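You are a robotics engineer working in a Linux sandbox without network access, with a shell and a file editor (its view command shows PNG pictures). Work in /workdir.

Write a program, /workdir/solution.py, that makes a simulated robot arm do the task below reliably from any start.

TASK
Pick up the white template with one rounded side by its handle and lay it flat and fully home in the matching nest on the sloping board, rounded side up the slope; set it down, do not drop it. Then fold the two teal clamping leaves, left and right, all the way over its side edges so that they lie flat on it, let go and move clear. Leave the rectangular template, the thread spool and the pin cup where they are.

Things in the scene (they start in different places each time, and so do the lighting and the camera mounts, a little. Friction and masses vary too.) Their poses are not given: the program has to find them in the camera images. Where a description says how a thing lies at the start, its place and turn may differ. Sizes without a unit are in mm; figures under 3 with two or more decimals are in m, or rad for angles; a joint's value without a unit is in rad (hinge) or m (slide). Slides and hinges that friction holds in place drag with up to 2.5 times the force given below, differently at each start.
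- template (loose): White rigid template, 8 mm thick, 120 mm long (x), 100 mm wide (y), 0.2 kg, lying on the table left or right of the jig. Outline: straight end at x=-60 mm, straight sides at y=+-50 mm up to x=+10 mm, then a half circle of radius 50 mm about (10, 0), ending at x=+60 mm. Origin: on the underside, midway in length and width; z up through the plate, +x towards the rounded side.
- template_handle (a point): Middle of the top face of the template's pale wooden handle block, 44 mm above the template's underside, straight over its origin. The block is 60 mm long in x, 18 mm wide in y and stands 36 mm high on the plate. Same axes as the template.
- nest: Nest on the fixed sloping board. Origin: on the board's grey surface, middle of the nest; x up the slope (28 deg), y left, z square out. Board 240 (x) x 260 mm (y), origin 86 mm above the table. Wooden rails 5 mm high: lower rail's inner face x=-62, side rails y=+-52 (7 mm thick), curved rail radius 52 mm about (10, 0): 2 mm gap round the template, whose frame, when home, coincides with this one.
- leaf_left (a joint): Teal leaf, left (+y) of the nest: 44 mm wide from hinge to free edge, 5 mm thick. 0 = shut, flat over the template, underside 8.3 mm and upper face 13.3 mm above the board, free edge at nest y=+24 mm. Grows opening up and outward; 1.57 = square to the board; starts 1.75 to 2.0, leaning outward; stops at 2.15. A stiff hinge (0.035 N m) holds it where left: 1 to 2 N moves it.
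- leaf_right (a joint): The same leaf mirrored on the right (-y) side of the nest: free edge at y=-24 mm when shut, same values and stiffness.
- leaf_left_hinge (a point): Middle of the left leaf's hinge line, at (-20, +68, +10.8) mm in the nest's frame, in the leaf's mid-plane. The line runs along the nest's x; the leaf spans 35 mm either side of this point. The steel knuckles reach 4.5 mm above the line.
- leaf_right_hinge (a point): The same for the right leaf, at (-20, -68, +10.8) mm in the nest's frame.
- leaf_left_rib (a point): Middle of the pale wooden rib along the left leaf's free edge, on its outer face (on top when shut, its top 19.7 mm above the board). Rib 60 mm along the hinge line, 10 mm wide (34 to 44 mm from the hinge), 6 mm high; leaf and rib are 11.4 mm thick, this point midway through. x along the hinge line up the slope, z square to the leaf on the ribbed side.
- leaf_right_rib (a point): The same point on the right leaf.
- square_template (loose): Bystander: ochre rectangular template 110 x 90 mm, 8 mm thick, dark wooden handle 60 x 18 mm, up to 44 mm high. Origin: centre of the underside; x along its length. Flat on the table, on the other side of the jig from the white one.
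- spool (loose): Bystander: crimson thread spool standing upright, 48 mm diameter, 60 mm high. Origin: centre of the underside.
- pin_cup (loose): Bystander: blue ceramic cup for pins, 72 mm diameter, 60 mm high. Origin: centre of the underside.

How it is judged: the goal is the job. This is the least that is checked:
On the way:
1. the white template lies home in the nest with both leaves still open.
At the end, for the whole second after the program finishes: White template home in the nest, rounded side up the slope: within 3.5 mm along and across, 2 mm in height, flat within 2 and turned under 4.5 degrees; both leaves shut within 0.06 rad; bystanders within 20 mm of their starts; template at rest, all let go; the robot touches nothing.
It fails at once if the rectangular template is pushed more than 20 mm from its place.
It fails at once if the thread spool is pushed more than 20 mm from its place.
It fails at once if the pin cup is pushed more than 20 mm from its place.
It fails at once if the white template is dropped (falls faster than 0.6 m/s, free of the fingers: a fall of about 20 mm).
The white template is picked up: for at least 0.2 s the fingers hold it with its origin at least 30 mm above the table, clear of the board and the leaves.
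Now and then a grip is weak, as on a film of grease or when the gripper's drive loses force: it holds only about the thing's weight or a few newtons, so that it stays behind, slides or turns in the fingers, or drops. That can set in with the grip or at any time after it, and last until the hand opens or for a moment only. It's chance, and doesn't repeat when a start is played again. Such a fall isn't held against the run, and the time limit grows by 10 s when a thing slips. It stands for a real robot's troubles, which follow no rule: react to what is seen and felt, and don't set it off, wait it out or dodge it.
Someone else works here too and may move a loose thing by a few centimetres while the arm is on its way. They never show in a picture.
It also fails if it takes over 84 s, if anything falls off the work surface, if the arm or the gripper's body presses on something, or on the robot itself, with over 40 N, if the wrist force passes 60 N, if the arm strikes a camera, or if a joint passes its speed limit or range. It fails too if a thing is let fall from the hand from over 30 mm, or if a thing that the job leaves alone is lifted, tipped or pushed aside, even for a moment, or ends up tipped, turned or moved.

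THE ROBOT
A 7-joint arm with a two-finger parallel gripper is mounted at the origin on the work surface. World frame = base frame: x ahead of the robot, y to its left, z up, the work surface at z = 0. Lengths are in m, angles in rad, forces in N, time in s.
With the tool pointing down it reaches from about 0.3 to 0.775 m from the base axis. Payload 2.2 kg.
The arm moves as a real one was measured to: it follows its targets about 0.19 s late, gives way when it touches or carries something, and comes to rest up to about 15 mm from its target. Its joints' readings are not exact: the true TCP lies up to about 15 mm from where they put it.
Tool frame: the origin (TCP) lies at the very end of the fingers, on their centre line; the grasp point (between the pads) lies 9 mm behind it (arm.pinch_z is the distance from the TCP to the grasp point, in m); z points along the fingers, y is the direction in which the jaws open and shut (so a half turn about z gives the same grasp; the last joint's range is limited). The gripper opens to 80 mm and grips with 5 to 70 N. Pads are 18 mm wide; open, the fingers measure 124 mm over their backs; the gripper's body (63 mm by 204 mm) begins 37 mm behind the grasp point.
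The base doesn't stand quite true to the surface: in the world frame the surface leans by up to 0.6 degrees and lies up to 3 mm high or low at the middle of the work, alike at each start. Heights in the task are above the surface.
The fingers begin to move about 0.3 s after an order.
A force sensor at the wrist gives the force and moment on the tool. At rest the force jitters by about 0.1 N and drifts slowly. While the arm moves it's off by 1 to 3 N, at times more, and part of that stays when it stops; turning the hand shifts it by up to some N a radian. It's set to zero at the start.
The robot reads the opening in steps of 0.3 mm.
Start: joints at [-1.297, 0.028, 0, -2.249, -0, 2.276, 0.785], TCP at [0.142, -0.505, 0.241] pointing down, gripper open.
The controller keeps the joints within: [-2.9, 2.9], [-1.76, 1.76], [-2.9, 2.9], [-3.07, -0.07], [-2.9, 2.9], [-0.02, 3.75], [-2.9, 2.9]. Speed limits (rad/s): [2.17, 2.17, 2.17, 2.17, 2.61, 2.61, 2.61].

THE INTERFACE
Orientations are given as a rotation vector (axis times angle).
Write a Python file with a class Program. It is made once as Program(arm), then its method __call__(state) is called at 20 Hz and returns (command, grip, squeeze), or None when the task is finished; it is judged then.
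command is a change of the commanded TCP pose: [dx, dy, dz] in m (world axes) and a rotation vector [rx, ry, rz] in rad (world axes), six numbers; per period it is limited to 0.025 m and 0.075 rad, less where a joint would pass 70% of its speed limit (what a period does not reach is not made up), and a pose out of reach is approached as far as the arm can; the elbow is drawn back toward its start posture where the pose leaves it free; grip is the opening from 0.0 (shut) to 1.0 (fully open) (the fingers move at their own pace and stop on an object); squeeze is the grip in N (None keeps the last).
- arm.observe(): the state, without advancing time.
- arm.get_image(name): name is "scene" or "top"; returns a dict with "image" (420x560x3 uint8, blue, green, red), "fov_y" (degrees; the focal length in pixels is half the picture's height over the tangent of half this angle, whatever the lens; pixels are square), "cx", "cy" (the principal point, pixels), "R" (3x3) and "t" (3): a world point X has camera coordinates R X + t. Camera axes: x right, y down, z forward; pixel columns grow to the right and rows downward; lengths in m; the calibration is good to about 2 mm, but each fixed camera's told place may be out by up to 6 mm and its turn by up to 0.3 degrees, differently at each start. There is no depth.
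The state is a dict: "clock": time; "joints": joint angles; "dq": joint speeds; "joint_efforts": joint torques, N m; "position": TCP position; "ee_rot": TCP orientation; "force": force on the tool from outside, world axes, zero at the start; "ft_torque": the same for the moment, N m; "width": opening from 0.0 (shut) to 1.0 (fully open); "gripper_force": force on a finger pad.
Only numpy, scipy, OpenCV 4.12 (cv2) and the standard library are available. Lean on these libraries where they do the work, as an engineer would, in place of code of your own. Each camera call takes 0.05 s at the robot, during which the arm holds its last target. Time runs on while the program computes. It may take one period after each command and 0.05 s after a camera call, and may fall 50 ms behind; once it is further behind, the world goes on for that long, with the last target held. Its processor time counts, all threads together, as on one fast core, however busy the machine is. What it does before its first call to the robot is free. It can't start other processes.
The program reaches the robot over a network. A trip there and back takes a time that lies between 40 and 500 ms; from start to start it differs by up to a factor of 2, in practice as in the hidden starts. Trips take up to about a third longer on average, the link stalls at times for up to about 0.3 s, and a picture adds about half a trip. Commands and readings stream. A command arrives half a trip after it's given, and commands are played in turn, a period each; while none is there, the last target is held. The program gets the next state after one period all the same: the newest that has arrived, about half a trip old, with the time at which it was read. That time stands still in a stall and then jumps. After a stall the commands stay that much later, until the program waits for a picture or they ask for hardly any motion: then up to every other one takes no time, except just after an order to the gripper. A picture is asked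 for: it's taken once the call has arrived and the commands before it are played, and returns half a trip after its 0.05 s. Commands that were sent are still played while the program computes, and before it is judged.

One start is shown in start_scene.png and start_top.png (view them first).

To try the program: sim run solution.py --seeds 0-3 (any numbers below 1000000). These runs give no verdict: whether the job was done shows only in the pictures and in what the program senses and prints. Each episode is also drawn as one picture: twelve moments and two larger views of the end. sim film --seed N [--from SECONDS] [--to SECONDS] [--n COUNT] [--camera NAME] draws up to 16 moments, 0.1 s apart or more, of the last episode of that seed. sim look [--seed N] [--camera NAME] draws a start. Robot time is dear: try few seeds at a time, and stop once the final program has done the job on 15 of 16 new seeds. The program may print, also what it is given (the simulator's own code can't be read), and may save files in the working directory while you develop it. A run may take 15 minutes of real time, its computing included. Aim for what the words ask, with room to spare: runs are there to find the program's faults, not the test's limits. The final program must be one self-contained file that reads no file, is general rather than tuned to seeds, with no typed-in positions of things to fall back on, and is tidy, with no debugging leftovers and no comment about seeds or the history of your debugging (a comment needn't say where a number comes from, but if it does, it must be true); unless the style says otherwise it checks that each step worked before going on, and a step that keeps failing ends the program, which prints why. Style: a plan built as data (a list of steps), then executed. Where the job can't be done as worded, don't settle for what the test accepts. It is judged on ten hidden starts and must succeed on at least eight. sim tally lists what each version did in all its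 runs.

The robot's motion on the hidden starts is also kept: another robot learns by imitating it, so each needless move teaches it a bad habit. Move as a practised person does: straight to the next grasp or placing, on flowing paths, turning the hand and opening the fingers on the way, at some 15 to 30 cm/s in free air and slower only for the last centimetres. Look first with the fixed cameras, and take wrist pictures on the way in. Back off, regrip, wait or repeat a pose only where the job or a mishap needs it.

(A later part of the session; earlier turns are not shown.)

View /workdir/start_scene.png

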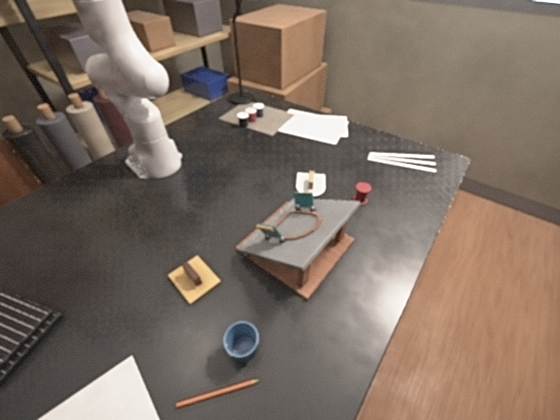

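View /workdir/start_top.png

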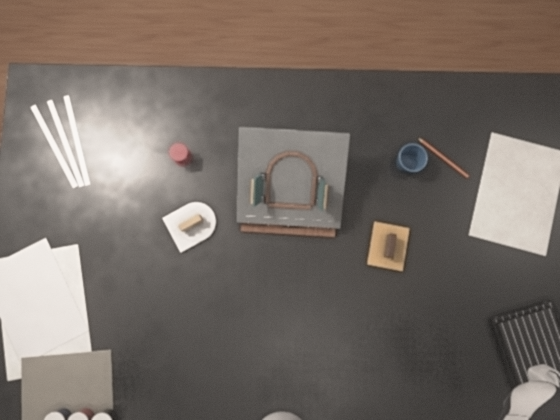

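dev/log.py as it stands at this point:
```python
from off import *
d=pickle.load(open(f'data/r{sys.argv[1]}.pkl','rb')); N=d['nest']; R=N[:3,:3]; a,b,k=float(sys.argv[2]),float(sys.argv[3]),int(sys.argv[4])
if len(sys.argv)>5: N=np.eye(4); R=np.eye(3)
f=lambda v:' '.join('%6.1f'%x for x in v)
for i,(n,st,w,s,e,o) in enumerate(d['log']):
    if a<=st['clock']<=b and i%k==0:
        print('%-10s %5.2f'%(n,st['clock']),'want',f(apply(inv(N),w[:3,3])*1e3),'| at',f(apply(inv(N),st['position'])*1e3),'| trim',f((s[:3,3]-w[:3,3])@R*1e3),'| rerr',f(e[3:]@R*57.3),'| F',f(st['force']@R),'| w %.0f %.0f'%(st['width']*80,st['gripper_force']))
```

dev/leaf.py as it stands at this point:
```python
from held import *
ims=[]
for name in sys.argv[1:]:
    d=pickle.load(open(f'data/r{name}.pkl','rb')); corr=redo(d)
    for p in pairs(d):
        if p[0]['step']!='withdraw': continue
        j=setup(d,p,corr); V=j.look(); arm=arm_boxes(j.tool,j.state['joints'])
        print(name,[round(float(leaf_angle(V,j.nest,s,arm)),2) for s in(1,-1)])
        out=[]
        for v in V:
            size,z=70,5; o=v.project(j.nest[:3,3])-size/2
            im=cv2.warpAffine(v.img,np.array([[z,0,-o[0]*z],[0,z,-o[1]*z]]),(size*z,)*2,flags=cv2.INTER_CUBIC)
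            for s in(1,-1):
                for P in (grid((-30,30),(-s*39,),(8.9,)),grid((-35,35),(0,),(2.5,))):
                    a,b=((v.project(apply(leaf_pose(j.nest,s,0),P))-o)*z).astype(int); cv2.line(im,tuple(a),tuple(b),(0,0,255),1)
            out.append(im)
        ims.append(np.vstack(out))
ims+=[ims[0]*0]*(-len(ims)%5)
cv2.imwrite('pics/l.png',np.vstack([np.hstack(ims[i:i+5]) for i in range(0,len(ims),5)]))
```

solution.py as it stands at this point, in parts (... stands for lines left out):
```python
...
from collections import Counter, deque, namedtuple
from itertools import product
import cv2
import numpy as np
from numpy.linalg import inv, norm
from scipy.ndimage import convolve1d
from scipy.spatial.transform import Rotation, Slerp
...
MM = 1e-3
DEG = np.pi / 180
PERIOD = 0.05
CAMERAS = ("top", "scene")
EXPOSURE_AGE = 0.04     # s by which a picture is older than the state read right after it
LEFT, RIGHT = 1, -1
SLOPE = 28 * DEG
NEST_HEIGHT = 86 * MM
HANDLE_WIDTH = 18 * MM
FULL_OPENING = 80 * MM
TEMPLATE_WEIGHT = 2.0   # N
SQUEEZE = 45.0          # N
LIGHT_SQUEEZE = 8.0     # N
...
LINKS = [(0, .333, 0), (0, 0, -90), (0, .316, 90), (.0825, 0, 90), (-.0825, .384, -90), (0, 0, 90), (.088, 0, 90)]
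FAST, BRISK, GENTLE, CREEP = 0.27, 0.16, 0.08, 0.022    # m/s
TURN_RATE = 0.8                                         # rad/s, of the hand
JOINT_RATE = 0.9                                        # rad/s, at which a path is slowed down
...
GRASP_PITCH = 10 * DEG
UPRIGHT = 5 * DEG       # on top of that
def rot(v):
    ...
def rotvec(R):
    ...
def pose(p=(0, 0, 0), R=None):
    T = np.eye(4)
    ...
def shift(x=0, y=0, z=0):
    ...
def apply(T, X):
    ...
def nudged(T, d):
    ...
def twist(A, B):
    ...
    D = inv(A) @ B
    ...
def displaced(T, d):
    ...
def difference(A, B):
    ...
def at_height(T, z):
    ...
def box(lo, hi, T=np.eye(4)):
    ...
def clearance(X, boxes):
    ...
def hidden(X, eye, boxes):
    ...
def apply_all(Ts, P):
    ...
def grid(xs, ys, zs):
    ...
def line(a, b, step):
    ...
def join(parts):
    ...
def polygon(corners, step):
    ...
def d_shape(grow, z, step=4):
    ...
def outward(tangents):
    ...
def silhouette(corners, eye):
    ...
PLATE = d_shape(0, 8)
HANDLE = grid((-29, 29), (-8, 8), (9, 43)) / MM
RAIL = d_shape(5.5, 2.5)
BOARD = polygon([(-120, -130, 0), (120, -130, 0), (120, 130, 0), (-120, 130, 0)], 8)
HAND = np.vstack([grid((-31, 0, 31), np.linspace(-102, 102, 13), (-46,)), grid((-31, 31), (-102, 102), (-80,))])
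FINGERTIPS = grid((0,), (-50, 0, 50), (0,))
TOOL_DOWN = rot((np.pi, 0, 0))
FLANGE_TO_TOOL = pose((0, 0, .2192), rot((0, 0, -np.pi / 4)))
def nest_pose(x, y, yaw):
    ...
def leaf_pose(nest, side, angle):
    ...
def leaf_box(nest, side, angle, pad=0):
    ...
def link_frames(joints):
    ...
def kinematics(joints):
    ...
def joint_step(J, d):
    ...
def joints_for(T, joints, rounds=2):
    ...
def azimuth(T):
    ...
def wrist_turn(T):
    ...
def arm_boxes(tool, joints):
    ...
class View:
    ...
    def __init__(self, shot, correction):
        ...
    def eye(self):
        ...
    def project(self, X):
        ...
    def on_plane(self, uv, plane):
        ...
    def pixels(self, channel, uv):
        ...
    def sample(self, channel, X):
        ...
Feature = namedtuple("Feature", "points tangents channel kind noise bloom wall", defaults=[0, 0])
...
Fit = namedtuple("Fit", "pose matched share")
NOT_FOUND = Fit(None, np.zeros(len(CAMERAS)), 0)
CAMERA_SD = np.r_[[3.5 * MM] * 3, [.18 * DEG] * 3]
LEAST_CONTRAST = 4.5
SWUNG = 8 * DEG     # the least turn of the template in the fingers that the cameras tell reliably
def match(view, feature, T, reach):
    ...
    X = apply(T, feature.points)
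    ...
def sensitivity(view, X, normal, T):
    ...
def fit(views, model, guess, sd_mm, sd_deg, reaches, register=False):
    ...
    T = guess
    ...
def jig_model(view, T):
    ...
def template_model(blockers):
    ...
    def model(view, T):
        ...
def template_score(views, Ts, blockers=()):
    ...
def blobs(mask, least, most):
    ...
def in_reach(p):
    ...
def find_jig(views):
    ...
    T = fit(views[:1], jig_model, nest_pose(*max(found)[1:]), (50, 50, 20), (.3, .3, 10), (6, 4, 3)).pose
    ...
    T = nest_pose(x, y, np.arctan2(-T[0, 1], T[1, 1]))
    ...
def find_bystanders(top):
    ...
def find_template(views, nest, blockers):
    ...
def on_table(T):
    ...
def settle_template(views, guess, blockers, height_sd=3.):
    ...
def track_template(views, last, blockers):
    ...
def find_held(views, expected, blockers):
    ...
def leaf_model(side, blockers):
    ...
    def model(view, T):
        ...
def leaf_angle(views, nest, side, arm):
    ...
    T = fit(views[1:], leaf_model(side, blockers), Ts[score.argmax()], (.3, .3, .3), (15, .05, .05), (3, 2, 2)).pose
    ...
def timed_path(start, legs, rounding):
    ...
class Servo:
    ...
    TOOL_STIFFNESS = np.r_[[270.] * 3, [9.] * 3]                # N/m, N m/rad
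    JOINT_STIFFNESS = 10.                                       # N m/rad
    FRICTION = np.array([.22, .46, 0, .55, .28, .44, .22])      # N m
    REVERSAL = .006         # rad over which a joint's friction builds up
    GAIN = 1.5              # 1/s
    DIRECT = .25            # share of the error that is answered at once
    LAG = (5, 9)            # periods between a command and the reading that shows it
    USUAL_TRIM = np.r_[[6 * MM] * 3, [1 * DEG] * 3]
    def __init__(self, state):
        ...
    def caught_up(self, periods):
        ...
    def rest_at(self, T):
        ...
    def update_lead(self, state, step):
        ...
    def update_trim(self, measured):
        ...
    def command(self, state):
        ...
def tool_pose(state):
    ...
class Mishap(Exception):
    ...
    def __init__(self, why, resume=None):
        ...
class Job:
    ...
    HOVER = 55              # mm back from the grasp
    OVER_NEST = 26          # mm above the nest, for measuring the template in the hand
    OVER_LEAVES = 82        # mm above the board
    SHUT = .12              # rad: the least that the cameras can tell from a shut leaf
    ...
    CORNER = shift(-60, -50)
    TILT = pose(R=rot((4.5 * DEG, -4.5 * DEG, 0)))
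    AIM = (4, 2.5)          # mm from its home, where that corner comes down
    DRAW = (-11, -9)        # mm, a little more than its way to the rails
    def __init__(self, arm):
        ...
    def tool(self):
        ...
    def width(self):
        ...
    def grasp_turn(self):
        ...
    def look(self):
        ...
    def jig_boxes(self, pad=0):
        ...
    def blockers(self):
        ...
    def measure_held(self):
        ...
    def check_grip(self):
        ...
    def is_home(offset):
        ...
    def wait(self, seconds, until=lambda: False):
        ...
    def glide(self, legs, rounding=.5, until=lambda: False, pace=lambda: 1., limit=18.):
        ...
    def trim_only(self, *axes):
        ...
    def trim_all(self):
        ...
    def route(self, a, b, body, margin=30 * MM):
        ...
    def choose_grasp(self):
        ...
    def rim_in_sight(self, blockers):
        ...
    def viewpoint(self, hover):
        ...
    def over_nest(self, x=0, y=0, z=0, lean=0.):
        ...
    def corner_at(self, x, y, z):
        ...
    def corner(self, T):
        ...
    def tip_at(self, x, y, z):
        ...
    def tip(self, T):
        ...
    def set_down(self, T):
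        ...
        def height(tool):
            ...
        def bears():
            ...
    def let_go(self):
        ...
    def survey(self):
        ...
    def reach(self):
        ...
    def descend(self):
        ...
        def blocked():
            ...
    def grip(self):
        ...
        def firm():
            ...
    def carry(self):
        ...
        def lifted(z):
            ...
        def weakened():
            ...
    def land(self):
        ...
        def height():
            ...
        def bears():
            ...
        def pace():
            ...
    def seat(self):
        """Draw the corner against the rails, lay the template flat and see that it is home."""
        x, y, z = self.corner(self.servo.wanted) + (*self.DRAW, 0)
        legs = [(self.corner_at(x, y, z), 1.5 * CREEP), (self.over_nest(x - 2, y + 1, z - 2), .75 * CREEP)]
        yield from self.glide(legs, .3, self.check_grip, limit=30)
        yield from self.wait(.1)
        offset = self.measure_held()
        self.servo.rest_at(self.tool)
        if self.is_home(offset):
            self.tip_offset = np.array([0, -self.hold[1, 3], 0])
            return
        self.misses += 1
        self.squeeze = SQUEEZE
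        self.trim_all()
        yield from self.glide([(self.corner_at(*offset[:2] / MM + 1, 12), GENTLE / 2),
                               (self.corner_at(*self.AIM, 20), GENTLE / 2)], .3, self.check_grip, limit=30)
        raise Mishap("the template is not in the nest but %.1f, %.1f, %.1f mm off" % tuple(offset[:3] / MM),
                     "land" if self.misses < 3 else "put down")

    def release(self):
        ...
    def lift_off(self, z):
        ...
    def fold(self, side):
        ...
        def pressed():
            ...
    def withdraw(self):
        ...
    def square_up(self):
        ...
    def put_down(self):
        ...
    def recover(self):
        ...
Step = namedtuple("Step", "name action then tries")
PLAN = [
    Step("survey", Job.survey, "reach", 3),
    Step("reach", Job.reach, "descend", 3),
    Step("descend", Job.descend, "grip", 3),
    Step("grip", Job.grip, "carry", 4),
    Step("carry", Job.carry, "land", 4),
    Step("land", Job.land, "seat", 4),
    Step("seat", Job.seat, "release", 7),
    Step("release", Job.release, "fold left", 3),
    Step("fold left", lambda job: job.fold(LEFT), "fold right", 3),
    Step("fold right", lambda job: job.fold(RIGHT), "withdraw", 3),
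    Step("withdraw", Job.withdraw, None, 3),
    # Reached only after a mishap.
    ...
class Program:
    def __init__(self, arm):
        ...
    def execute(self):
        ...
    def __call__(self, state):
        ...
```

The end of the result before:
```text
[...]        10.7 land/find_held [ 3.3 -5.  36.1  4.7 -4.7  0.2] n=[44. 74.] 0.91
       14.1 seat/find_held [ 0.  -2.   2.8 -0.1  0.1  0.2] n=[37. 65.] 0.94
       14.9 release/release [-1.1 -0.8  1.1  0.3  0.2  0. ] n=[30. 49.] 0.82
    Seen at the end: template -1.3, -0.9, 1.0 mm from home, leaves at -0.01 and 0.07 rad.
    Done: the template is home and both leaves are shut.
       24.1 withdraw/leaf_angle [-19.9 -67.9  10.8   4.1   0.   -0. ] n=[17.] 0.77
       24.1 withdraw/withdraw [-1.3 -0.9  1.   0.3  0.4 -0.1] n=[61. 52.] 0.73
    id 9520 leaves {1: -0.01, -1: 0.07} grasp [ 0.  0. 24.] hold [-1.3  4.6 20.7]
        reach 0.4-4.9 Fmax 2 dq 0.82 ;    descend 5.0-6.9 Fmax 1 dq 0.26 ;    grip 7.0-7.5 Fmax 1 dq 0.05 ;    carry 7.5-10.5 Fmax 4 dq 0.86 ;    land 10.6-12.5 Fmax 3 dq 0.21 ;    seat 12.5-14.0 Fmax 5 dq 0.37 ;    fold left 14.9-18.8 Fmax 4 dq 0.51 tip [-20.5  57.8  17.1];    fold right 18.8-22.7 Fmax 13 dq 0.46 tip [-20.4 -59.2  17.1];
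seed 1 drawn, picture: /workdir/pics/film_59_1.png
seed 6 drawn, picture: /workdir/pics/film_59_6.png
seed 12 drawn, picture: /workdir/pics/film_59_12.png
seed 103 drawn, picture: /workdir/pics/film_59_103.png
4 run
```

```bash
cd /workdir && python dev/log.py 7552 17.3 19.2 1; python dev/log.py 7552 11.5 14.5 2; python dev/log.py 6905 13 15.8 2; python dev/leaf.py 7552 6905 9539 9520
```

```text
fold left  17.32 want  -22.0   60.0   34.8 | at  -21.1   87.6   36.6 | trim    2.3   -1.7   -4.6 | rerr   -0.2   -0.3    0.5 | F   -0.7    2.3   -0.0 | w 1 1
fold left  17.38 want  -22.0   57.8   33.4 | at  -20.9   83.7   37.1 | trim    2.1   -1.8   -5.0 | rerr   -0.2   -0.4    0.5 | F   -0.7    1.8   -0.4 | w 1 1
fold left  17.43 want  -22.0   55.9   31.9 | at  -20.7   79.8   37.5 | trim    2.0   -1.8   -5.3 | rerr   -0.2   -0.4    0.5 | F   -0.9    1.8   -0.0 | w 1 1
fold left  17.47 want  -22.0   54.2   30.4 | at  -20.4   76.7   37.8 | trim    1.8   -1.9   -5.7 | rerr   -0.3   -0.4    0.5 | F   -0.8    1.5   -0.2 | w 1 1
fold left  17.52 want  -22.0   52.8   28.9 | at  -20.1   72.5   37.7 | trim    1.5   -1.9   -6.1 | rerr   -0.3   -0.3    0.5 | F   -0.3    2.5   -0.5 | w 1 1
fold left  17.57 want  -22.0   51.7   27.5 | at  -20.1   70.0   37.1 | trim    1.3   -1.9   -6.3 | rerr   -0.3   -0.3    0.5 | F    0.0    2.0    0.1 | w 1 1
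fold left  17.62 want  -22.0   50.7   26.1 | at  -20.0   67.0   36.1 | trim    1.2   -1.9   -6.3 | rerr   -0.3   -0.4    0.5 | F   -0.2    1.8    1.3 | w 1 1
fold left  17.68 want  -22.0   50.0   24.8 | at  -20.0   64.4   35.2 | trim    1.0   -1.9   -6.4 | rerr   -0.4   -0.4    0.5 | F    0.4    2.0    0.7 | w 1 1
fold left  17.72 want  -22.0   49.5   23.6 | at  -20.0   62.7   34.3 | trim    0.9   -1.9   -6.4 | rerr   -0.4   -0.4    0.5 | F    0.6    3.4   -0.1 | w 1 1
fold left  17.77 want  -22.0   49.0   22.5 | at  -20.0   61.3   33.0 | trim    0.7   -1.9   -6.4 | rerr   -0.5   -0.4    0.5 | F    0.5    2.6    1.2 | w 1 1
fold left  17.82 want  -22.0   48.7   21.4 | at  -19.9   59.9   31.6 | trim    0.6   -2.0   -6.4 | rerr   -0.5   -0.4    0.5 | F    0.1    2.4    1.5 | w 1 1
fold left  17.87 want  -22.0   48.3   20.4 | at  -19.9   58.5   30.2 | trim    0.4   -2.0   -6.4 | rerr   -0.4   -0.3    0.4 | F    0.2    3.3    0.9 | w 1 1
fold left  17.93 want  -22.0   48.0   19.3 | at  -20.0   57.1   28.4 | trim    0.3   -2.0   -6.4 | rerr   -0.3   -0.1    0.3 | F    0.7    3.2    1.3 | w 1 1
fold left  17.97 want  -22.0   47.7   18.3 | at  -19.9   56.3   27.1 | trim    0.1   -2.0   -6.4 | rerr   -0.3   -0.0    0.2 | F    0.9    3.0    1.1 | w 1 1
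fold left  18.01 want  -22.0   47.4   17.2 | at  -19.9   55.6   25.8 | trim   -0.0   -2.0   -6.4 | rerr   -0.2    0.1    0.2 | F    1.2    2.7    1.2 | w 1 1
fold left  18.07 want  -22.0   47.1   16.2 | at  -20.0   54.6   24.0 | trim   -0.2   -2.0   -6.4 | rerr   -0.2    0.1    0.2 | F    1.2    3.0    1.2 | w 1 1
fold left  18.12 want  -22.0   46.8   15.1 | at  -20.1   53.9   22.7 | trim   -0.3   -2.0   -6.4 | rerr   -0.2    0.1    0.2 | F    0.4    2.7    1.4 | w 1 1
fold left  18.15 want  -22.0   46.6   14.1 | at  -20.2   53.5   22.1 | trim   -0.4   -2.0   -6.4 | rerr   -0.1    0.1    0.2 | F    0.6    2.5    1.4 | w 1 1
fold left  18.15 want  -22.0   46.5   13.0 | at  -20.2   53.5   22.1 | trim   -0.5   -2.0   -6.4 | rerr   -0.2    0.1    0.1 | F    0.6    2.5    1.4 | w 1 1
fold left  18.15 want  -22.0   46.4   11.9 | at  -20.2   53.5   22.1 | trim   -0.7   -2.0   -6.4 | rerr   -0.2    0.1    0.1 | F    0.6    2.5    1.4 | w 1 1
fold left  18.15 want  -22.0   46.3   10.8 | at  -20.2   53.5   22.1 | trim   -0.8   -2.0   -6.4 | rerr   -0.2    0.1    0.1 | F    0.6    2.5    1.4 | w 1 1
fold left  18.15 want  -22.0   46.3    9.7 | at  -20.2   53.5   22.1 | trim   -0.9   -2.1   -6.4 | rerr   -0.2    0.1    0.1 | F    0.6    2.5    1.4 | w 1 1
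fold right 18.43 want  -21.0   50.9   17.6 | at  -21.0   50.8   17.5 | trim   -0.8   -2.0   -6.3 | rerr    0.0    0.0    0.0 | F   -1.3    3.9   10.6 | w 1 5
fold right 18.47 want  -21.0   51.1   17.8 | at  -21.0   50.8   17.5 | trim   -0.8   -1.9   -5.7 | rerr   -0.0    0.0    0.0 | F   -1.3    4.0   10.8 | w 1 5
fold right 18.52 want  -21.0   51.6   18.5 | at  -21.0   50.8   17.5 | trim   -1.2   -1.6   -4.1 | rerr   -0.0    0.0    0.0 | F   -1.2    3.8   10.5 | w 1 5
fold right 18.57 want  -21.0   52.7   19.7 | at  -21.0   50.8   17.5 | trim   -2.0   -1.0   -0.8 | rerr   -0.0    0.0    0.0 | F   -1.5    3.7   10.5 | w 1 5
fold right 18.62 want  -21.0   54.1   21.7 | at  -21.0   50.8   17.5 | trim   -3.5   -0.2    3.1 | rerr   -0.0    0.0    0.0 | F   -1.6    3.9   10.3 | w 1 5
fold right 18.67 want  -21.0   55.9   24.6 | at  -21.0   50.8   17.5 | trim   -4.4    0.5    5.4 | rerr   -0.0    0.0    0.0 | F   -1.3    3.9    9.9 | w 1 5
fold right 18.71 want  -21.0   57.6   28.6 | at  -21.0   50.8   17.5 | trim   -4.6    1.0    6.3 | rerr   -0.0    0.0    0.1 | F   -1.4    4.0   10.0 | w 1 5
fold right 18.76 want  -21.0   59.0   33.6 | at  -21.0   50.8   17.5 | trim   -4.7    1.4    6.7 | rerr   -0.1    0.0    0.1 | F   -1.3    4.0   10.4 | w 1 5
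fold right 18.82 want  -21.0   60.0   39.7 | at  -21.0   50.8   17.5 | trim   -4.7    1.7    6.8 | rerr   -0.1    0.0    0.1 | F   -1.3    3.7   10.9 | w 1 5
fold right 18.88 want  -21.0   60.5   46.7 | at  -21.0   50.9   17.5 | trim   -4.8    1.9    6.9 | rerr   -0.1    0.0    0.1 | F   -1.7    2.6   11.0 | w 1 5
fold right 18.92 want  -21.0   60.6   54.2 | at  -21.0   50.9   17.5 | trim   -4.8    1.9    7.0 | rerr   -0.1    0.0    0.2 | F   -1.7    2.6   10.6 | w 1 5
fold right 18.98 want  -21.0   60.1   61.7 | at  -20.9   50.9   17.5 | trim   -4.9    2.0    7.1 | rerr   -0.1    0.1    0.3 | F   -1.9    2.2   10.1 | w 1 5
fold right 19.02 want  -21.0   58.4   68.4 | at  -20.9   50.9   17.6 | trim   -5.0    1.9    7.3 | rerr   -0.0    0.1    0.4 | F   -1.4    1.8    7.3 | w 1 4
fold right 19.07 want  -21.0   55.0   73.9 | at  -20.9   51.1   17.9 | trim   -5.1    1.7    7.5 | rerr    0.1    0.1    0.6 | F   -0.2    0.6    2.1 | w 1 1
fold right 19.12 want  -21.1   49.5   77.9 | at  -20.9   51.3   18.3 | trim   -5.2    1.7    7.8 | rerr    0.1    0.1    0.7 | F    0.1    0.3   -0.1 | w 1 0
fold right 19.16 want  -21.1   42.0   80.3 | at  -21.0   51.5   18.7 | trim   -4.4    1.6    7.6 | rerr    0.2    0.2    0.8 | F   -0.0    0.5   -0.4 | w 1 0
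land       11.57 want    7.3   -5.9   28.7 | at    6.4   -7.4   37.8 | trim    4.1   -2.7   -1.9 | rerr   -0.3    0.2    0.1 | F   -1.0    0.7   -0.9 | w 18 45
land       11.66 want    7.3   -5.9   26.5 | at    6.3   -7.9   35.9 | trim    4.0   -2.3   -1.9 | rerr   -0.2    0.1    0.1 | F   -1.0    0.6   -1.4 | w 18 45
land       11.75 want    7.3   -5.9   24.3 | at    6.2   -8.3   34.0 | trim    4.0   -1.8   -1.9 | rerr   -0.2    0.1    0.1 | F   -0.9    0.4   -1.0 | w 18 45
land       11.86 want    7.3   -5.9   22.1 | at    6.3   -8.3   31.7 | trim    4.0   -1.4   -1.9 | rerr   -0.1    0.1    0.1 | F   -0.9    0.1   -1.2 | w 18 45
seat       11.95 want    6.2   -8.2   30.5 | at    6.7   -7.8   30.0 | trim    3.9   -1.8   -1.8 | rerr    0.1    0.0   -0.0 | F   -1.3    0.8    3.7 | w 18 45
seat       12.07 want    5.0   -9.2   30.4 | at    6.9   -7.6   29.4 | trim    3.5   -1.8   -1.4 | rerr    0.3    0.1    0.1 | F   -2.6    0.4    5.4 | w 18 45
seat       12.17 want    2.7  -11.1   30.4 | at    7.1   -7.6   29.2 | trim    2.6   -1.4   -0.7 | rerr    0.4    0.1    0.1 | F   -3.0    0.9    5.8 | w 18 45
seat       12.24 want    0.1  -13.1   30.4 | at    7.2   -8.0   29.4 | trim    1.6   -1.0    0.1 | rerr    0.4    0.2    0.2 | F   -1.4    2.0    6.0 | w 18 45
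seat       12.37 want   -2.3  -15.1   30.3 | at    7.2   -8.6   29.7 | trim    0.6   -0.5    1.0 | rerr    0.4    0.2    0.3 | F   -0.6    2.1    5.4 | w 18 45
seat       12.47 want   -4.0  -16.2   29.7 | at    7.2   -9.4   30.0 | trim   -0.1    0.0    1.7 | rerr    0.4    0.3    0.5 | F    0.2    2.1    4.1 | w 18 45
seat       12.56 want   -4.5  -16.3   28.4 | at    7.0  -10.0   30.3 | trim   -0.4    1.2    2.1 | rerr    0.3    0.3    0.6 | F    0.4    2.6    3.0 | w 18 45
seat       12.66 want   -4.5  -15.8   26.9 | at    6.5  -10.2   30.4 | trim   -0.5    1.4    2.1 | rerr    0.3    0.4    0.7 | F    1.3    3.5    3.6 | w 18 45
seat       12.76 want   -4.5  -15.4   25.3 | at    5.3  -10.2   30.3 | trim   -0.5    1.5    2.2 | rerr    0.3    0.2    0.4 | F    0.8    3.6    3.3 | w 18 45
seat       12.86 want   -4.5  -14.9   23.7 | at    3.3  -10.1   29.8 | trim   -0.5    1.5    2.2 | rerr    0.3   -0.1   -0.3 | F    1.9    4.9    3.5 | w 18 45
seat       12.97 want   -4.4  -14.4   22.1 | at    3.3   -9.7   29.1 | trim   -0.6    1.5    2.2 | rerr   -0.0    0.2   -0.6 | F    1.8    3.5    1.3 | w 18 45
seat       13.07 want   -4.4  -14.0   20.8 | at    3.4   -9.4   28.3 | trim   -0.6    1.5    2.3 | rerr    0.0    0.3   -0.7 | F    2.0    2.9   -0.7 | w 18 45
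seat       13.16 want   -4.4  -13.8   20.1 | at    3.5   -9.0   27.4 | trim   -0.6    1.5    2.3 | rerr    0.3    0.1   -0.8 | F    2.1    3.0   -0.7 | w 18 45
seat       13.26 want   -4.4  -13.8   19.9 | at    3.8   -8.7   26.3 | trim   -0.7    1.4    2.3 | rerr    0.5    0.0   -0.8 | F    2.3    2.3    0.0 | w 18 45
seat       13.36 want   -4.4  -13.8   19.9 | at    4.0   -8.3   25.1 | trim   -0.7    1.2    2.4 | rerr    0.5    0.1   -0.8 | F    2.6    2.3   -0.1 | w 18 45
release    13.94 want    4.1   -8.0   24.0 | at    4.1   -8.0   24.0 | trim   -2.1    1.0    0.7 | rerr    0.0   -0.0    0.0 | F    1.1    2.8    6.7 | w 18 44
release    14.05 want    4.1   -8.0   24.0 | at    4.1   -8.0   24.0 | trim   -3.1    1.1   -0.6 | rerr    0.0   -0.0   -0.0 | F    1.2    2.9    7.2 | w 18 44
release    14.15 want    4.1   -8.0   24.0 | at    4.3   -7.9   24.1 | trim   -3.8    1.0   -1.3 | rerr    0.0   -0.0   -0.1 | F   -1.6    1.1    5.7 | w 18 44
release    14.24 want    4.1   -8.0   24.0 | at    4.3   -7.8   24.2 | trim   -4.2    0.6   -1.6 | rerr    0.1   -0.1   -0.2 | F   -1.3    0.9    6.0 | w 18 44
release    14.32 want    4.1   -8.0   24.0 | at    4.3   -7.8   24.2 | trim   -4.3    0.5   -1.8 | rerr    0.2   -0.1   -0.2 | F   -1.0    1.0    6.9 | w 18 44
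land       13.02 want   -4.9   -6.6   33.7 | at   -6.3   -7.4   42.4 | trim    5.6    0.7   -0.7 | rerr    0.0   -0.1    0.1 | F   -0.5    0.8   -1.2 | w 18 44
land       13.12 want   -4.9   -6.6   31.5 | at   -5.9   -7.1   40.2 | trim    5.5    0.7   -0.7 | rerr    0.0   -0.1   -0.2 | F   -0.1    1.4   -1.2 | w 18 44
land       13.22 want   -4.9   -6.6   29.3 | at   -5.6   -6.8   38.0 | trim    5.4    0.6   -0.7 | rerr    0.0   -0.0   -0.5 | F   -0.3    1.1   -1.3 | w 18 44
land       13.32 want   -4.9   -6.6   27.1 | at   -5.3   -6.5   35.7 | trim    5.3    0.5   -0.7 | rerr    0.0    0.0   -0.6 | F   -0.2    1.5    0.0 | w 18 44
seat       13.43 want   -5.2   -6.6   34.9 | at   -4.7   -6.4   34.8 | trim    4.9    0.4   -0.3 | rerr    0.0    0.0    0.1 | F   -1.6    1.1    5.0 | w 18 44
seat       13.53 want   -6.4   -7.7   34.9 | at   -4.5   -6.6   34.8 | trim    3.7    0.6    0.6 | rerr    0.1    0.0    0.1 | F   -1.4    1.8    5.4 | w 18 44
seat       13.62 want   -8.6   -9.8   34.9 | at   -4.0   -6.7   34.9 | trim    1.4    0.7    2.3 | rerr    0.1    0.0   -0.0 | F   -1.6    1.5    4.4 | w 18 44
seat       13.72 want  -11.0  -12.0   34.9 | at   -3.5   -7.0   35.1 | trim   -0.3    0.6    3.5 | rerr    0.0    0.1   -0.2 | F   -1.7    1.6    3.6 | w 18 44
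seat       13.82 want  -13.3  -14.1   34.8 | at   -3.6   -7.5   35.5 | trim   -0.6    0.6    3.6 | rerr   -0.0    0.2   -0.3 | F   -0.1    2.0    1.1 | w 18 44
seat       13.93 want  -14.9  -15.3   34.3 | at   -5.2   -8.4   36.0 | trim   -0.5    1.7    4.0 | rerr    0.1    0.5   -0.4 | F   -0.1    1.7   -1.1 | w 18 44
seat       14.03 want  -15.3  -15.3   33.0 | at   -9.0   -9.6   36.2 | trim    0.5    2.0    5.7 | rerr    0.1    0.4   -0.6 | F   -0.1    3.1   -1.5 | w 18 44
seat       14.12 want  -15.3  -14.8   31.5 | at  -10.7   -9.6   36.5 | trim    2.2    1.9    6.2 | rerr    0.1    0.4   -0.7 | F    2.0    4.1   -1.2 | w 18 44
seat       14.22 want  -15.2  -14.3   30.0 | at  -10.5   -9.8   36.3 | trim    4.1    1.6    4.9 | rerr    0.3    0.4   -0.7 | F    2.1    5.1    0.3 | w 18 44
seat       14.32 want  -15.2  -13.7   28.4 | at  -10.2   -9.6   35.3 | trim    5.6    1.4    2.9 | rerr    0.5    0.1   -0.7 | F    2.7    4.3    2.1 | w 18 44
seat       14.43 want  -15.1  -13.2   26.9 | at   -9.6   -9.5   34.1 | trim    5.9    1.3    1.3 | rerr   -0.1    0.2   -0.6 | F    1.9    3.8    2.1 | w 18 44
seat       14.53 want  -15.1  -12.8   25.9 | at   -8.8   -9.3   32.7 | trim    5.9    1.3    0.9 | rerr   -0.5    0.2   -0.5 | F    0.9    4.1    4.1 | w 18 44
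seat       14.62 want  -15.1  -12.7   25.5 | at   -8.2   -9.1   31.3 | trim    5.9    1.3    0.8 | rerr   -0.5   -0.1   -0.3 | F    1.0    3.9    5.2 | w 18 44
seat       14.72 want  -15.1  -12.7   25.5 | at   -7.9   -8.8   30.3 | trim    5.9    1.2    0.9 | rerr   -0.3   -0.4   -0.2 | F    0.8    3.2    4.1 | w 18 44
release    14.82 want   -7.8   -8.4   29.3 | at   -7.8   -8.6   29.7 | trim    5.2    1.1    0.1 | rerr   -0.5    0.3    0.0 | F    1.0    2.4    1.7 | w 18 44
release    15.26 want   -7.8   -8.4   29.3 | at   -7.8   -8.4   29.3 | trim    3.9    1.1   -1.5 | rerr    0.0   -0.0   -0.0 | F    1.0    3.3    0.2 | w 18 44
release    15.36 want   -7.8   -8.4   29.3 | at   -7.6   -8.3   29.3 | trim    3.1    1.1   -2.5 | rerr   -0.0   -0.1   -0.0 | F   -0.4    1.5   -0.5 | w 18 44
release    15.46 want   -7.8   -8.4   29.3 | at   -6.9   -7.8   29.3 | trim    2.7    1.0   -3.1 | rerr   -0.2   -0.3   -0.1 | F   -0.3    1.0   -0.8 | w 18 44
release    15.53 want   -7.8   -8.4   29.3 | at   -6.6   -7.6   29.2 | trim    2.4    1.0   -3.3 | rerr   -0.2   -0.4   -0.2 | F   -0.7    1.1    0.2 | w 18 22
7552 [0.03, -0.07]
6905 [-0.02, -0.01]
9539 [0.02, -0.02]
9520 [-0.01, 0.07]
```

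```bash
cd /workdir && sed -i 's/self.over_nest(x - 2, y + 1, z - 2)/self.over_nest(x - 2, y + 1, z - 3)/' solution.py && awk 'length>120{print FILENAME": "FNR}' solution.py; sed -n 625,650p solution.py; sed -n 903,985p solution.py; md5sum solution.py; sim run solution.py --seeds 200-203
```

```text
    def __init__(self, why, resume=None):
        super().__init__(why)
        self.resume = resume


class Job:
    """What is known of the scene, and the steps. A step is a generator that yields once per period."""
    HOVER = 55              # mm back from the grasp
    OVER_NEST = 26          # mm above the nest, for measuring the template in the hand
    OVER_LEAVES = 82        # mm above the board
    SHUT = .12              # rad: the least that the cameras can tell from a shut leaf
    # The template is seated as by hand: tilted, its lower right corner comes down well inside the rails,
    # is drawn into their corner, and then the rest is laid flat.
    CORNER = shift(-60, -50)
    TILT = pose(R=rot((4.5 * DEG, -4.5 * DEG, 0)))
    AIM = (4, 2.5)          # mm from its home, where that corner comes down
    DRAW = (-11, -9)        # mm, a little more than its way to the rails

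    def __init__(self, arm):
        self.arm = arm
        self.state = arm.observe()
        self.start, self.posture = self.tool, self.state["joints"]
        self.servo = Servo(self.state)
        self.opening, self.squeeze = FULL_OPENING, SQUEEZE
        self.corrections = [np.zeros(6)] * len(CAMERAS)
        self.nest = self.template = self.grasp = self.gripped = self.hold = None

        yield from self.wait(2.5, lambda: self.width < HANDLE_WIDTH + 3 * MM or firm())
        yield from self.wait(.5, firm)
        yield from self.wait(.3, lambda: self.width < HANDLE_WIDTH + MM)
        if not HANDLE_WIDTH - 3 * MM < self.width < HANDLE_WIDTH + 6 * MM:
            raise Mishap("the fingers did not close on the handle", "recover")
        if self.width > HANDLE_WIDTH + MM:
            raise Mishap("the handle sits askew in the fingers", "square up" if self.grasp_turn else "recover")
        if not firm():
            raise Mishap("the grip has no force", "regrip")
        d = twist(self.template @ pose(R=self.grasp[:3, :3]), self.tool)
        self.hold = self.gripped = nudged(pose(R=self.facing), d * (1, 0, 1, 0, 1, 0))
        self.template = self.tool @ inv(self.hold)
        self.misses = 0

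    def carry(self):
        self.trim_all()
        self.servo.load = TEMPLATE_WEIGHT
        here, legs = self.servo.wanted, []

        def lifted(z):
            return here @ inv(self.hold) @ shift(z=z) @ self.hold

        if norm(twist(self.nest, self.template)[:2]) > 12 * MM:
            body = np.vstack([HAND, apply(inv(self.hold), d_shape(0, 0, 15)[0])])
            legs = self.route(lifted(45), self.over_nest(z=self.OVER_LEAVES, lean=UPRIGHT), body, 17 * MM)
            legs += [(self.over_nest(z=self.OVER_LEAVES - 18), BRISK)]
        elif twist(self.nest, self.template)[2] < 15 * MM:
            legs = [(lifted(15), GENTLE)]

        def weakened():
            self.check_grip()
            return self.state["gripper_force"] < SQUEEZE / 3 and norm(twist(here, self.servo.wanted)[:2]) < 40 * MM

        if (yield from self.glide(legs + [(self.corner_at(*self.AIM, self.OVER_NEST), GENTLE)], .6, weakened)):
            yield from self.set_down(here)
            sagged = (self.tool[:3, 3] - here[:3, 3]) @ here[:3, 2] < -5 * MM
            raise Mishap("the grip lost its force", "recover" if sagged else "grip")

    def land(self):
        """Measure the template against the nest and lower its corner onto the board."""
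        yield from self.wait(.15, self.check_grip)
        self.measure_held()
        _, across, up = self.nest[:3, :3].T
        swing = rotvec(self.facing.T @ self.hold[:3, :3])
        swung = norm(swing) > SWUNG
        if swung:   # It has turned about the pads: a light grip lets the board turn it back.
            self.hold = self.gripped = self.hold @ shift(z=-9) @ pose(R=rot(-swing)) @ shift(z=9)
        calm = self.state["force"]

        def height():
            return self.corner(self.servo.wanted)[2]

        def bears():
            self.check_grip()
            push = (self.state["force"] - calm) @ up
            if swung and push > 1.5:
                self.squeeze = LIGHT_SQUEEZE
            if height() < 0:
                self.trim_only(across)
            return push > (6 if swung else 2.5)

        def pace():
            astray = abs(self.servo.error[:3] @ across) / MM
            return np.clip(2.5 - astray, .2, 1) if 7 < height() < 15 else 1

        self.trim_all()
        legs = [(self.corner_at(*self.AIM, max(height() - 8, 15)), 2 * CREEP), (self.corner_at(*self.AIM, -14), CREEP)]
        yield from self.glide(legs, .3, bears, pace)
        self.trim_only()
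        self.servo.rest_at(self.tool)

    def seat(self):
        """Draw the corner against the rails, lay the template flat and see that it is home."""
        x, y, z = self.corner(self.servo.wanted) + (*self.DRAW, 0)
        legs = [(self.corner_at(x, y, z), 1.5 * CREEP), (self.over_nest(x - 2, y + 1, z - 3), .75 * CREEP)]
        yield from self.glide(legs, .3, self.check_grip, limit=30)
        yield from self.wait(.1)
        offset = self.measure_held()
        self.servo.rest_at(self.tool)
        if self.is_home(offset):
            self.tip_offset = np.array([0, -self.hold[1, 3], 0])
            return
8885a7d7ca379e0ff668bdc4ac8a7a1f  solution.py
seed 200: ran (26.15 s)
  peaks (forces smoothed over 0.04 s; joint_speed as a share of its limit): {'wrist_N': 14.29, 'joint_speed': 0.37}
  printed:
    Seen at the end: template -1.9, -0.1, 0.3 mm from home, leaves at 0.00 and 0.00 rad.
    Done: the template is home and both leaves are shut.
seed 201: ran (25.37 s, 0.06 s of it while the program computed)
  peaks (forces smoothed over 0.04 s; joint_speed as a share of its limit): {'wrist_N': 12.43, 'joint_speed': 0.35}
  printed:
    Seen at the end: template -2.3, -1.1, 0.7 mm from home, leaves at 0.04 and 0.05 rad.
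    Done: the template is home and both leaves are shut.
seed 202: ran (25.86 s, 0.07 s of it while the program computed)
  peaks (forces smoothed over 0.04 s; joint_speed as a share of its limit): {'wrist_N': 11.29, 'joint_speed': 0.33}
  printed:
    Seen at the end: template -1.8, -1.3, 1.0 mm from home, leaves at 0.05 and 0.01 rad.
    Done: the template is home and both leaves are shut.
seed 203: ran (25.05 s, 0.05 s of it while the program computed)
  peaks (forces smoothed over 0.04 s; joint_speed as a share of its limit): {'wrist_N': 13.81, 'joint_speed': 0.33}; upsets: ['template was moved 23 mm at 2.2 s']
  printed:
    Seen at the end: template -2.8, -0.9, -0.6 mm from home, leaves at -0.05 and -0.03 rad.
    Done: the template is home and both leaves are shut.
seed 200 drawn, picture: /workdir/pics/film_63_200.png
seed 201 drawn, picture: /workdir/pics/film_63_201.png
seed 202 drawn, picture: /workdir/pics/film_63_202.png
seed 203 drawn, picture: /workdir/pics/film_63_203.png
4 run
```

```bash
cd /workdir && sim run solution.py --seeds 204-207; sim run solution.py --seeds 208-211
```

```text
seed 204: ran (24.37 s)
  peaks (forces smoothed over 0.04 s; joint_speed as a share of its limit): {'wrist_N': 12.57, 'joint_speed': 0.27}
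  printed:
    Seen at the end: template -1.0, -0.1, 0.0 mm from home, leaves at -0.05 and -0.03 rad.
    Done: the template is home and both leaves are shut.
seed 205: ran (24.97 s, 0.08 s of it while the program computed)
  peaks (forces smoothed over 0.04 s; joint_speed as a share of its limit): {'wrist_N': 12.88, 'joint_speed': 0.38}; upsets: ['template was moved 21 mm at 2.3 s']
  printed:
    Seen at the end: template -0.6, -1.5, -0.4 mm from home, leaves at -0.06 and -0.05 rad.
    Done: the template is home and both leaves are shut.
seed 206: ran (26.74 s)
  peaks (forces smoothed over 0.04 s; joint_speed as a share of its limit): {'wrist_N': 11.04, 'joint_speed': 0.4}; upsets: ['template was moved 22 mm at 4.1 s']
  printed:
    Seen at the end: template -2.8, -0.5, -0.2 mm from home, leaves at -0.01 and -0.00 rad.
    Done: the template is home and both leaves are shut.
seed 207: ran (27.81 s, 0.05 s of it while the program computed)
  peaks (forces smoothed over 0.04 s; joint_speed as a share of its limit): {'wrist_N': 12.66, 'joint_speed': 0.36}; upsets: ['template was moved 16 mm at 3.8 s']
  printed:
    Seen at the end: template -1.0, -1.9, -0.1 mm from home, leaves at -0.03 and -0.01 rad.
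    Done: the template is home and both leaves are shut.
seed 204 drawn, picture: /workdir/pics/film_67_204.png
seed 205 drawn, picture: /workdir/pics/film_67_205.png
seed 206 drawn, picture: /workdir/pics/film_67_206.png
seed 207 drawn, picture: /workdir/pics/film_67_207.png
4 run
seed 208: ran (27.27 s, 0.05 s of it while the program computed)
  peaks (forces smoothed over 0.04 s; joint_speed as a share of its limit): {'wrist_N': 10.36, 'joint_speed': 0.37}
  printed:
    Seen at the end: template -2.2, -1.4, 0.1 mm from home, leaves at -0.02 and -0.01 rad.
    Done: the template is home and both leaves are shut.
seed 209: ran (26.72 s, 0.05 s of it while the program computed)
  peaks (forces smoothed over 0.04 s; joint_speed as a share of its limit): {'wrist_N': 11.54, 'joint_speed': 0.35}
  printed:
    Seen at the end: template -1.0, 1.2, -0.2 mm from home, leaves at -0.00 and -0.04 rad.
    Done: the template is home and both leaves are shut.
seed 210: ran (26.8 s, 0.06 s of it while the program computed)
  peaks (forces smoothed over 0.04 s; joint_speed as a share of its limit): {'wrist_N': 14.49, 'joint_speed': 0.42}; upsets: ['template was moved 23 mm at 4.2 s']
  printed:
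    Seen at the end: template -1.2, -2.0, -0.8 mm from home, leaves at -0.02 and -0.05 rad.
    Done: the template is home and both leaves are shut.
seed 211: ran (25.67 s, 0.07 s of it while the program computed)
  peaks (forces smoothed over 0.04 s; joint_speed as a share of its limit): {'wrist_N': 11.49, 'joint_speed': 0.25}; upsets: ['template was moved 22 mm at 2.2 s']
  printed:
    Seen at the end: template -3.0, -1.4, -0.4 mm from home, leaves at -0.05 and -0.02 rad.
    Done: the template is home and both leaves are shut.
seed 208 drawn, picture: /workdir/pics/film_71_208.png
seed 209 drawn, picture: /workdir/pics/film_71_209.png
seed 210 drawn, picture: /workdir/pics/film_71_210.png
seed 211 drawn, picture: /workdir/pics/film_71_211.png
4 run
```

```bash
cd /workdir && sim run solution.py --seeds 212-215
```

```text
seed 212: ran (27.57 s, 0.05 s of it while the program computed)
  peaks (forces smoothed over 0.04 s; joint_speed as a share of its limit): {'wrist_N': 13.31, 'joint_speed': 0.34}
  printed:
    Seen at the end: template -1.7, -0.8, 0.5 mm from home, leaves at -0.01 and -0.02 rad.
    Done: the template is home and both leaves are shut.
seed 213: ran (23.89 s, 0.05 s of it while the program computed)
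  peaks (forces smoothed over 0.04 s; joint_speed as a share of its limit): {'wrist_N': 11.69, 'joint_speed': 0.29}
  printed:
    Seen at the end: template -1.0, -1.5, -0.3 mm from home, leaves at 0.01 and -0.00 rad.
    Done: the template is home and both leaves are shut.
seed 214: ran (27.52 s, 0.05 s of it while the program computed)
  peaks (forces smoothed over 0.04 s; joint_speed as a share of its limit): {'wrist_N': 11.57, 'joint_speed': 0.36}; upsets: ['template was moved 24 mm at 3.8 s']
  printed:
    Seen at the end: template -1.9, -1.5, 0.5 mm from home, leaves at -0.02 and 0.05 rad.
    Done: the template is home and both leaves are shut.
seed 215: ran (24.29 s, 0.05 s of it while the program computed)
  peaks (forces smoothed over 0.04 s; joint_speed as a share of its limit): {'wrist_N': 15.42, 'joint_speed': 0.24}; upsets: ['template was moved 25 mm at 1.7 s']
  printed:
    Seen at the end: template -1.0, -1.5, -0.3 mm from home, leaves at 0.01 and -0.03 rad.
    Done: the template is home and both leaves are shut.
seed 212 drawn, picture: /workdir/pics/film_75_212.png
seed 213 drawn, picture: /workdir/pics/film_75_213.png
seed 214 drawn, picture: /workdir/pics/film_75_214.png
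seed 215 drawn, picture: /workdir/pics/film_75_215.png
4 run
```

```bash
cd /workdir && python - <<'EOF'
import cv2,glob,numpy as np
A=[];B=[]
for s in range(200,216):
    im=cv2.imread(glob.glob(f'pics/film_*_{s}.png')[0])
    cs=[]
    for v in (im[675:,:600],im[675:,600:]):
        f=v.astype(int); m=((f[...,1]-f[...,2]>25)&(abs(f[...,0]-f[...,1])<16)); m[:130]=0; m[330:]=0; m[:,:150]=0; m[:,430:]=0
        ys,xs=np.nonzero(m); cx,cy=int(np.median(xs)),int(np.median(ys))
        c=cv2.resize(v[cy-48:cy+32,cx-50:cx+50],None,fx=2.4,fy=2.4,interpolation=cv2.INTER_CUBIC); cs.append(c)
    t=np.hstack(cs); cv2.putText(t,str(s),(4,16),0,.55,(0,255,255),2); A.append(t)
    a,b=im[:225,:300],im[450:675,900:1200]
    t=cv2.resize(cv2.addWeighted(a,.5,b,.5,0)[40:215,40:280],None,fx=2,fy=2,interpolation=cv2.INTER_CUBIC); cv2.putText(t,str(s),(4,16),0,.55,(0,255,255),2); B.append(t)
for n,L in (('end',A),('by',B)): cv2.imwrite(f'pics/{n}.png',np.vstack([np.hstack(L[i:i+4]) for i in range(0,16,4)]))
EOF
md5sum solution.py; sim tally | tail -40
```

```text
8885a7d7ca379e0ff668bdc4ac8a7a1f  solution.py
versions 1-4: 18 runs
version 5, dev/rec.py: 2 runs, on seeds 4-5; peak wrist force 40 N, highest fall 0 mm, largest shift of a thing to be left alone 0 mm
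version 6, dev/rec.py: 4 runs, on seeds 0-3; peak wrist force 23 N, highest fall 0 mm, largest shift of a thing to be left alone 0 mm
version 7, dev/rec.py: 4 runs, on seeds 0-3; peak wrist force 17 N, highest fall 0 mm, largest shift of a thing to be left alone 0 mm
version 8, dev/rec.py: 5 runs, on seeds 1,6-9; peak wrist force 17 N, highest fall 1 mm, largest shift of a thing to be left alone 0 mm
version 9, dev/rec.py: 6 runs, on seeds 1,6,10-13; peak wrist force 17 N, highest fall 0 mm, largest shift of a thing to be left alone 0 mm
version 10, dev/rec.py: 4 runs, on seeds 10-13; peak wrist force 16 N, highest fall 87 mm, largest shift of a thing to be left alone 0 mm
version 11, dev/rec.py: 4 runs, on seeds 10-13; peak wrist force 14 N, highest fall 0 mm, largest shift of a thing to be left alone 0 mm
version 12, solution.py: 4 runs, on seeds 100-103; peak wrist force 17 N, highest fall 1 mm, largest shift of a thing to be left alone 0 mm
version 13, dev/rec.py: 1 runs, on seeds 103; peak wrist force 16 N, highest fall 1 mm, largest shift of a thing to be left alone 0 mm
version 14, dev/rec.py: 3 runs, on seeds 1,3,103; peak wrist force 14 N, highest fall 0 mm, largest shift of a thing to be left alone 0 mm
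version 15, dev/rec.py: 4 runs, on seeds 1,6,12,103; peak wrist force 15 N, highest fall 0 mm, largest shift of a thing to be left alone 0 mm
version 16, solution.py as it stands: 16 runs, on seeds 200-215; peak wrist force 15 N, highest fall 1 mm, largest shift of a thing to be left alone 0 mm
numpy/_core/fromnumeric.py:3860: RuntimeWarning: Mean of empty slice.
  return _methods._mean(a, axis=axis, dtype=dtype,
numpy/_core/_methods.py:144: RuntimeWarning: invalid value encountered in scalar divide
  ret = ret.dtype.type(ret / rcount)
Traceback (most recent call last):
  File "<stdin>", line 8, in <module>
ValueError: cannot convert float NaN to integer
```

```bash
cd /workdir && python - <<'EOF'
import cv2,glob,numpy as np
A=[]
for s in range(200,216):
    im=cv2.imread(glob.glob(f'pics/film_*_{s}.png')[0])
    top,sc=im[675:,:600],im[675:,600:]
    t=np.hstack([cv2.resize(top[130:320,180:400],(242,209),interpolation=cv2.INTER_CUBIC),cv2.resize(sc[150:300,225:400],(244,209),interpolation=cv2.INTER_CUBIC)])
    t=cv2.resize(t,None,fx=1.3,fy=1.3,interpolation=cv2.INTER_CUBIC); cv2.putText(t,str(s),(4,16),0,.55,(0,255,255),2); A.append(t)
for k in (0,1): cv2.imwrite(f'pics/end{k}.png',np.vstack([np.hstack(A[i:i+2]) for i in range(8*k,8*k+8,2)]))
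EOF
```

View /workdir/pics/end0.png

View /workdir/pics/end1.png

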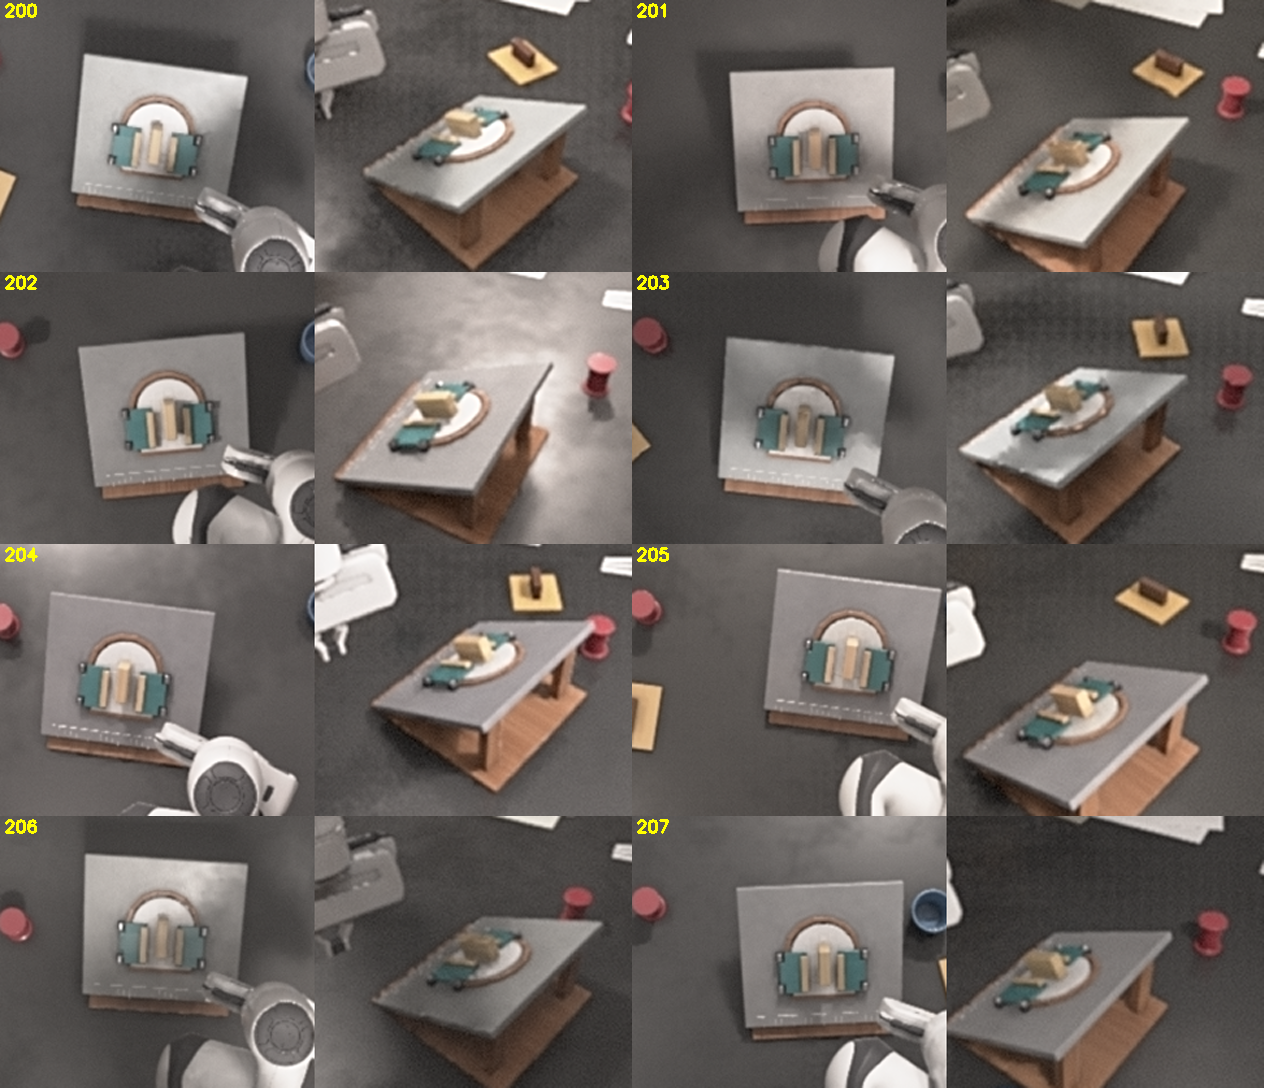

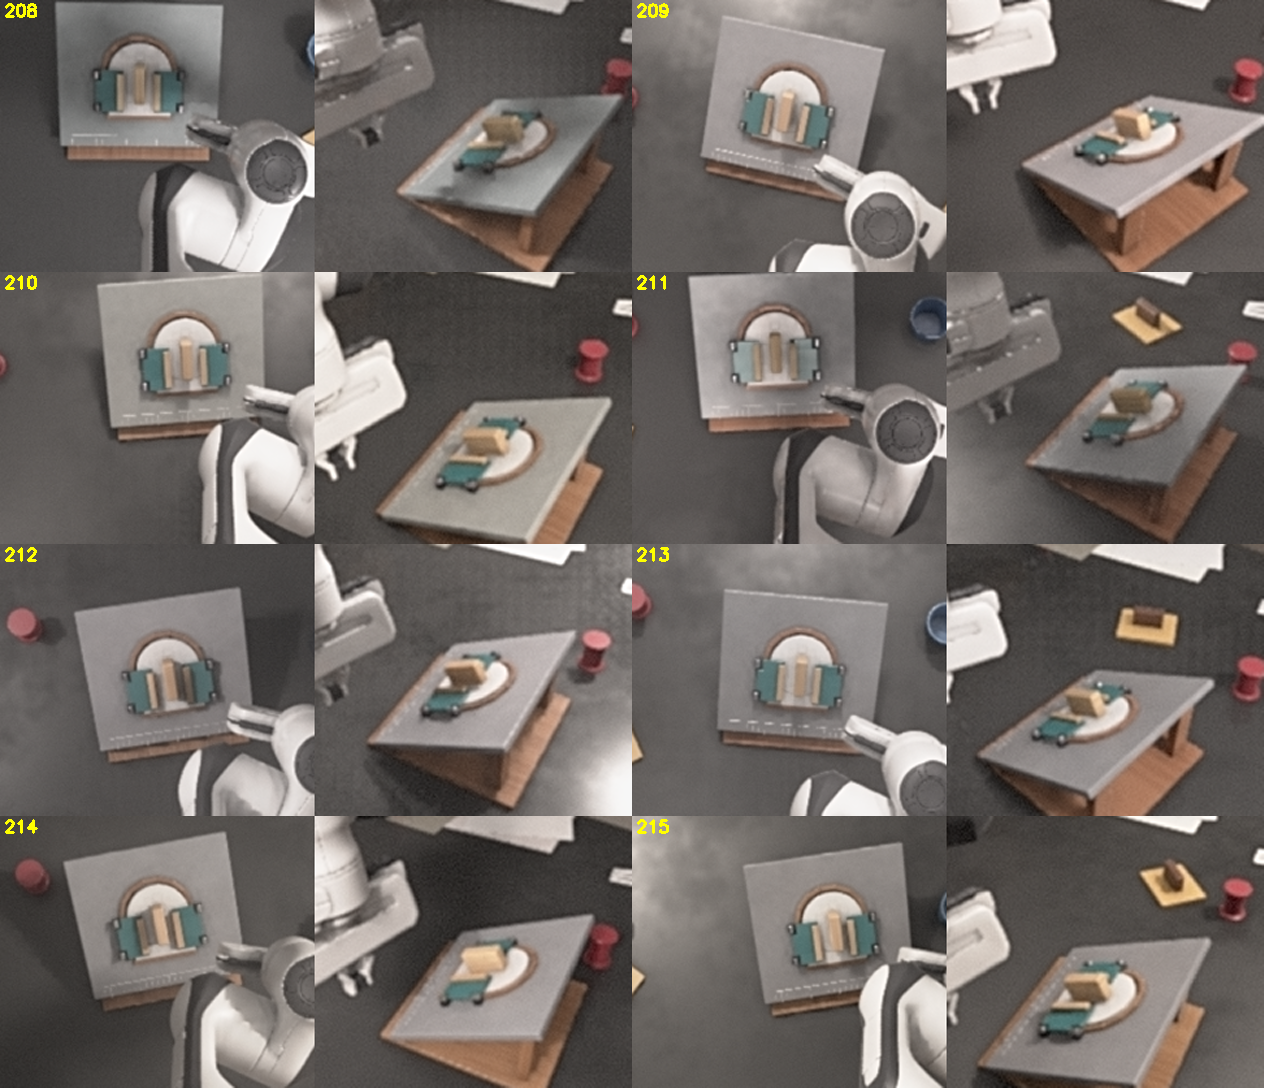

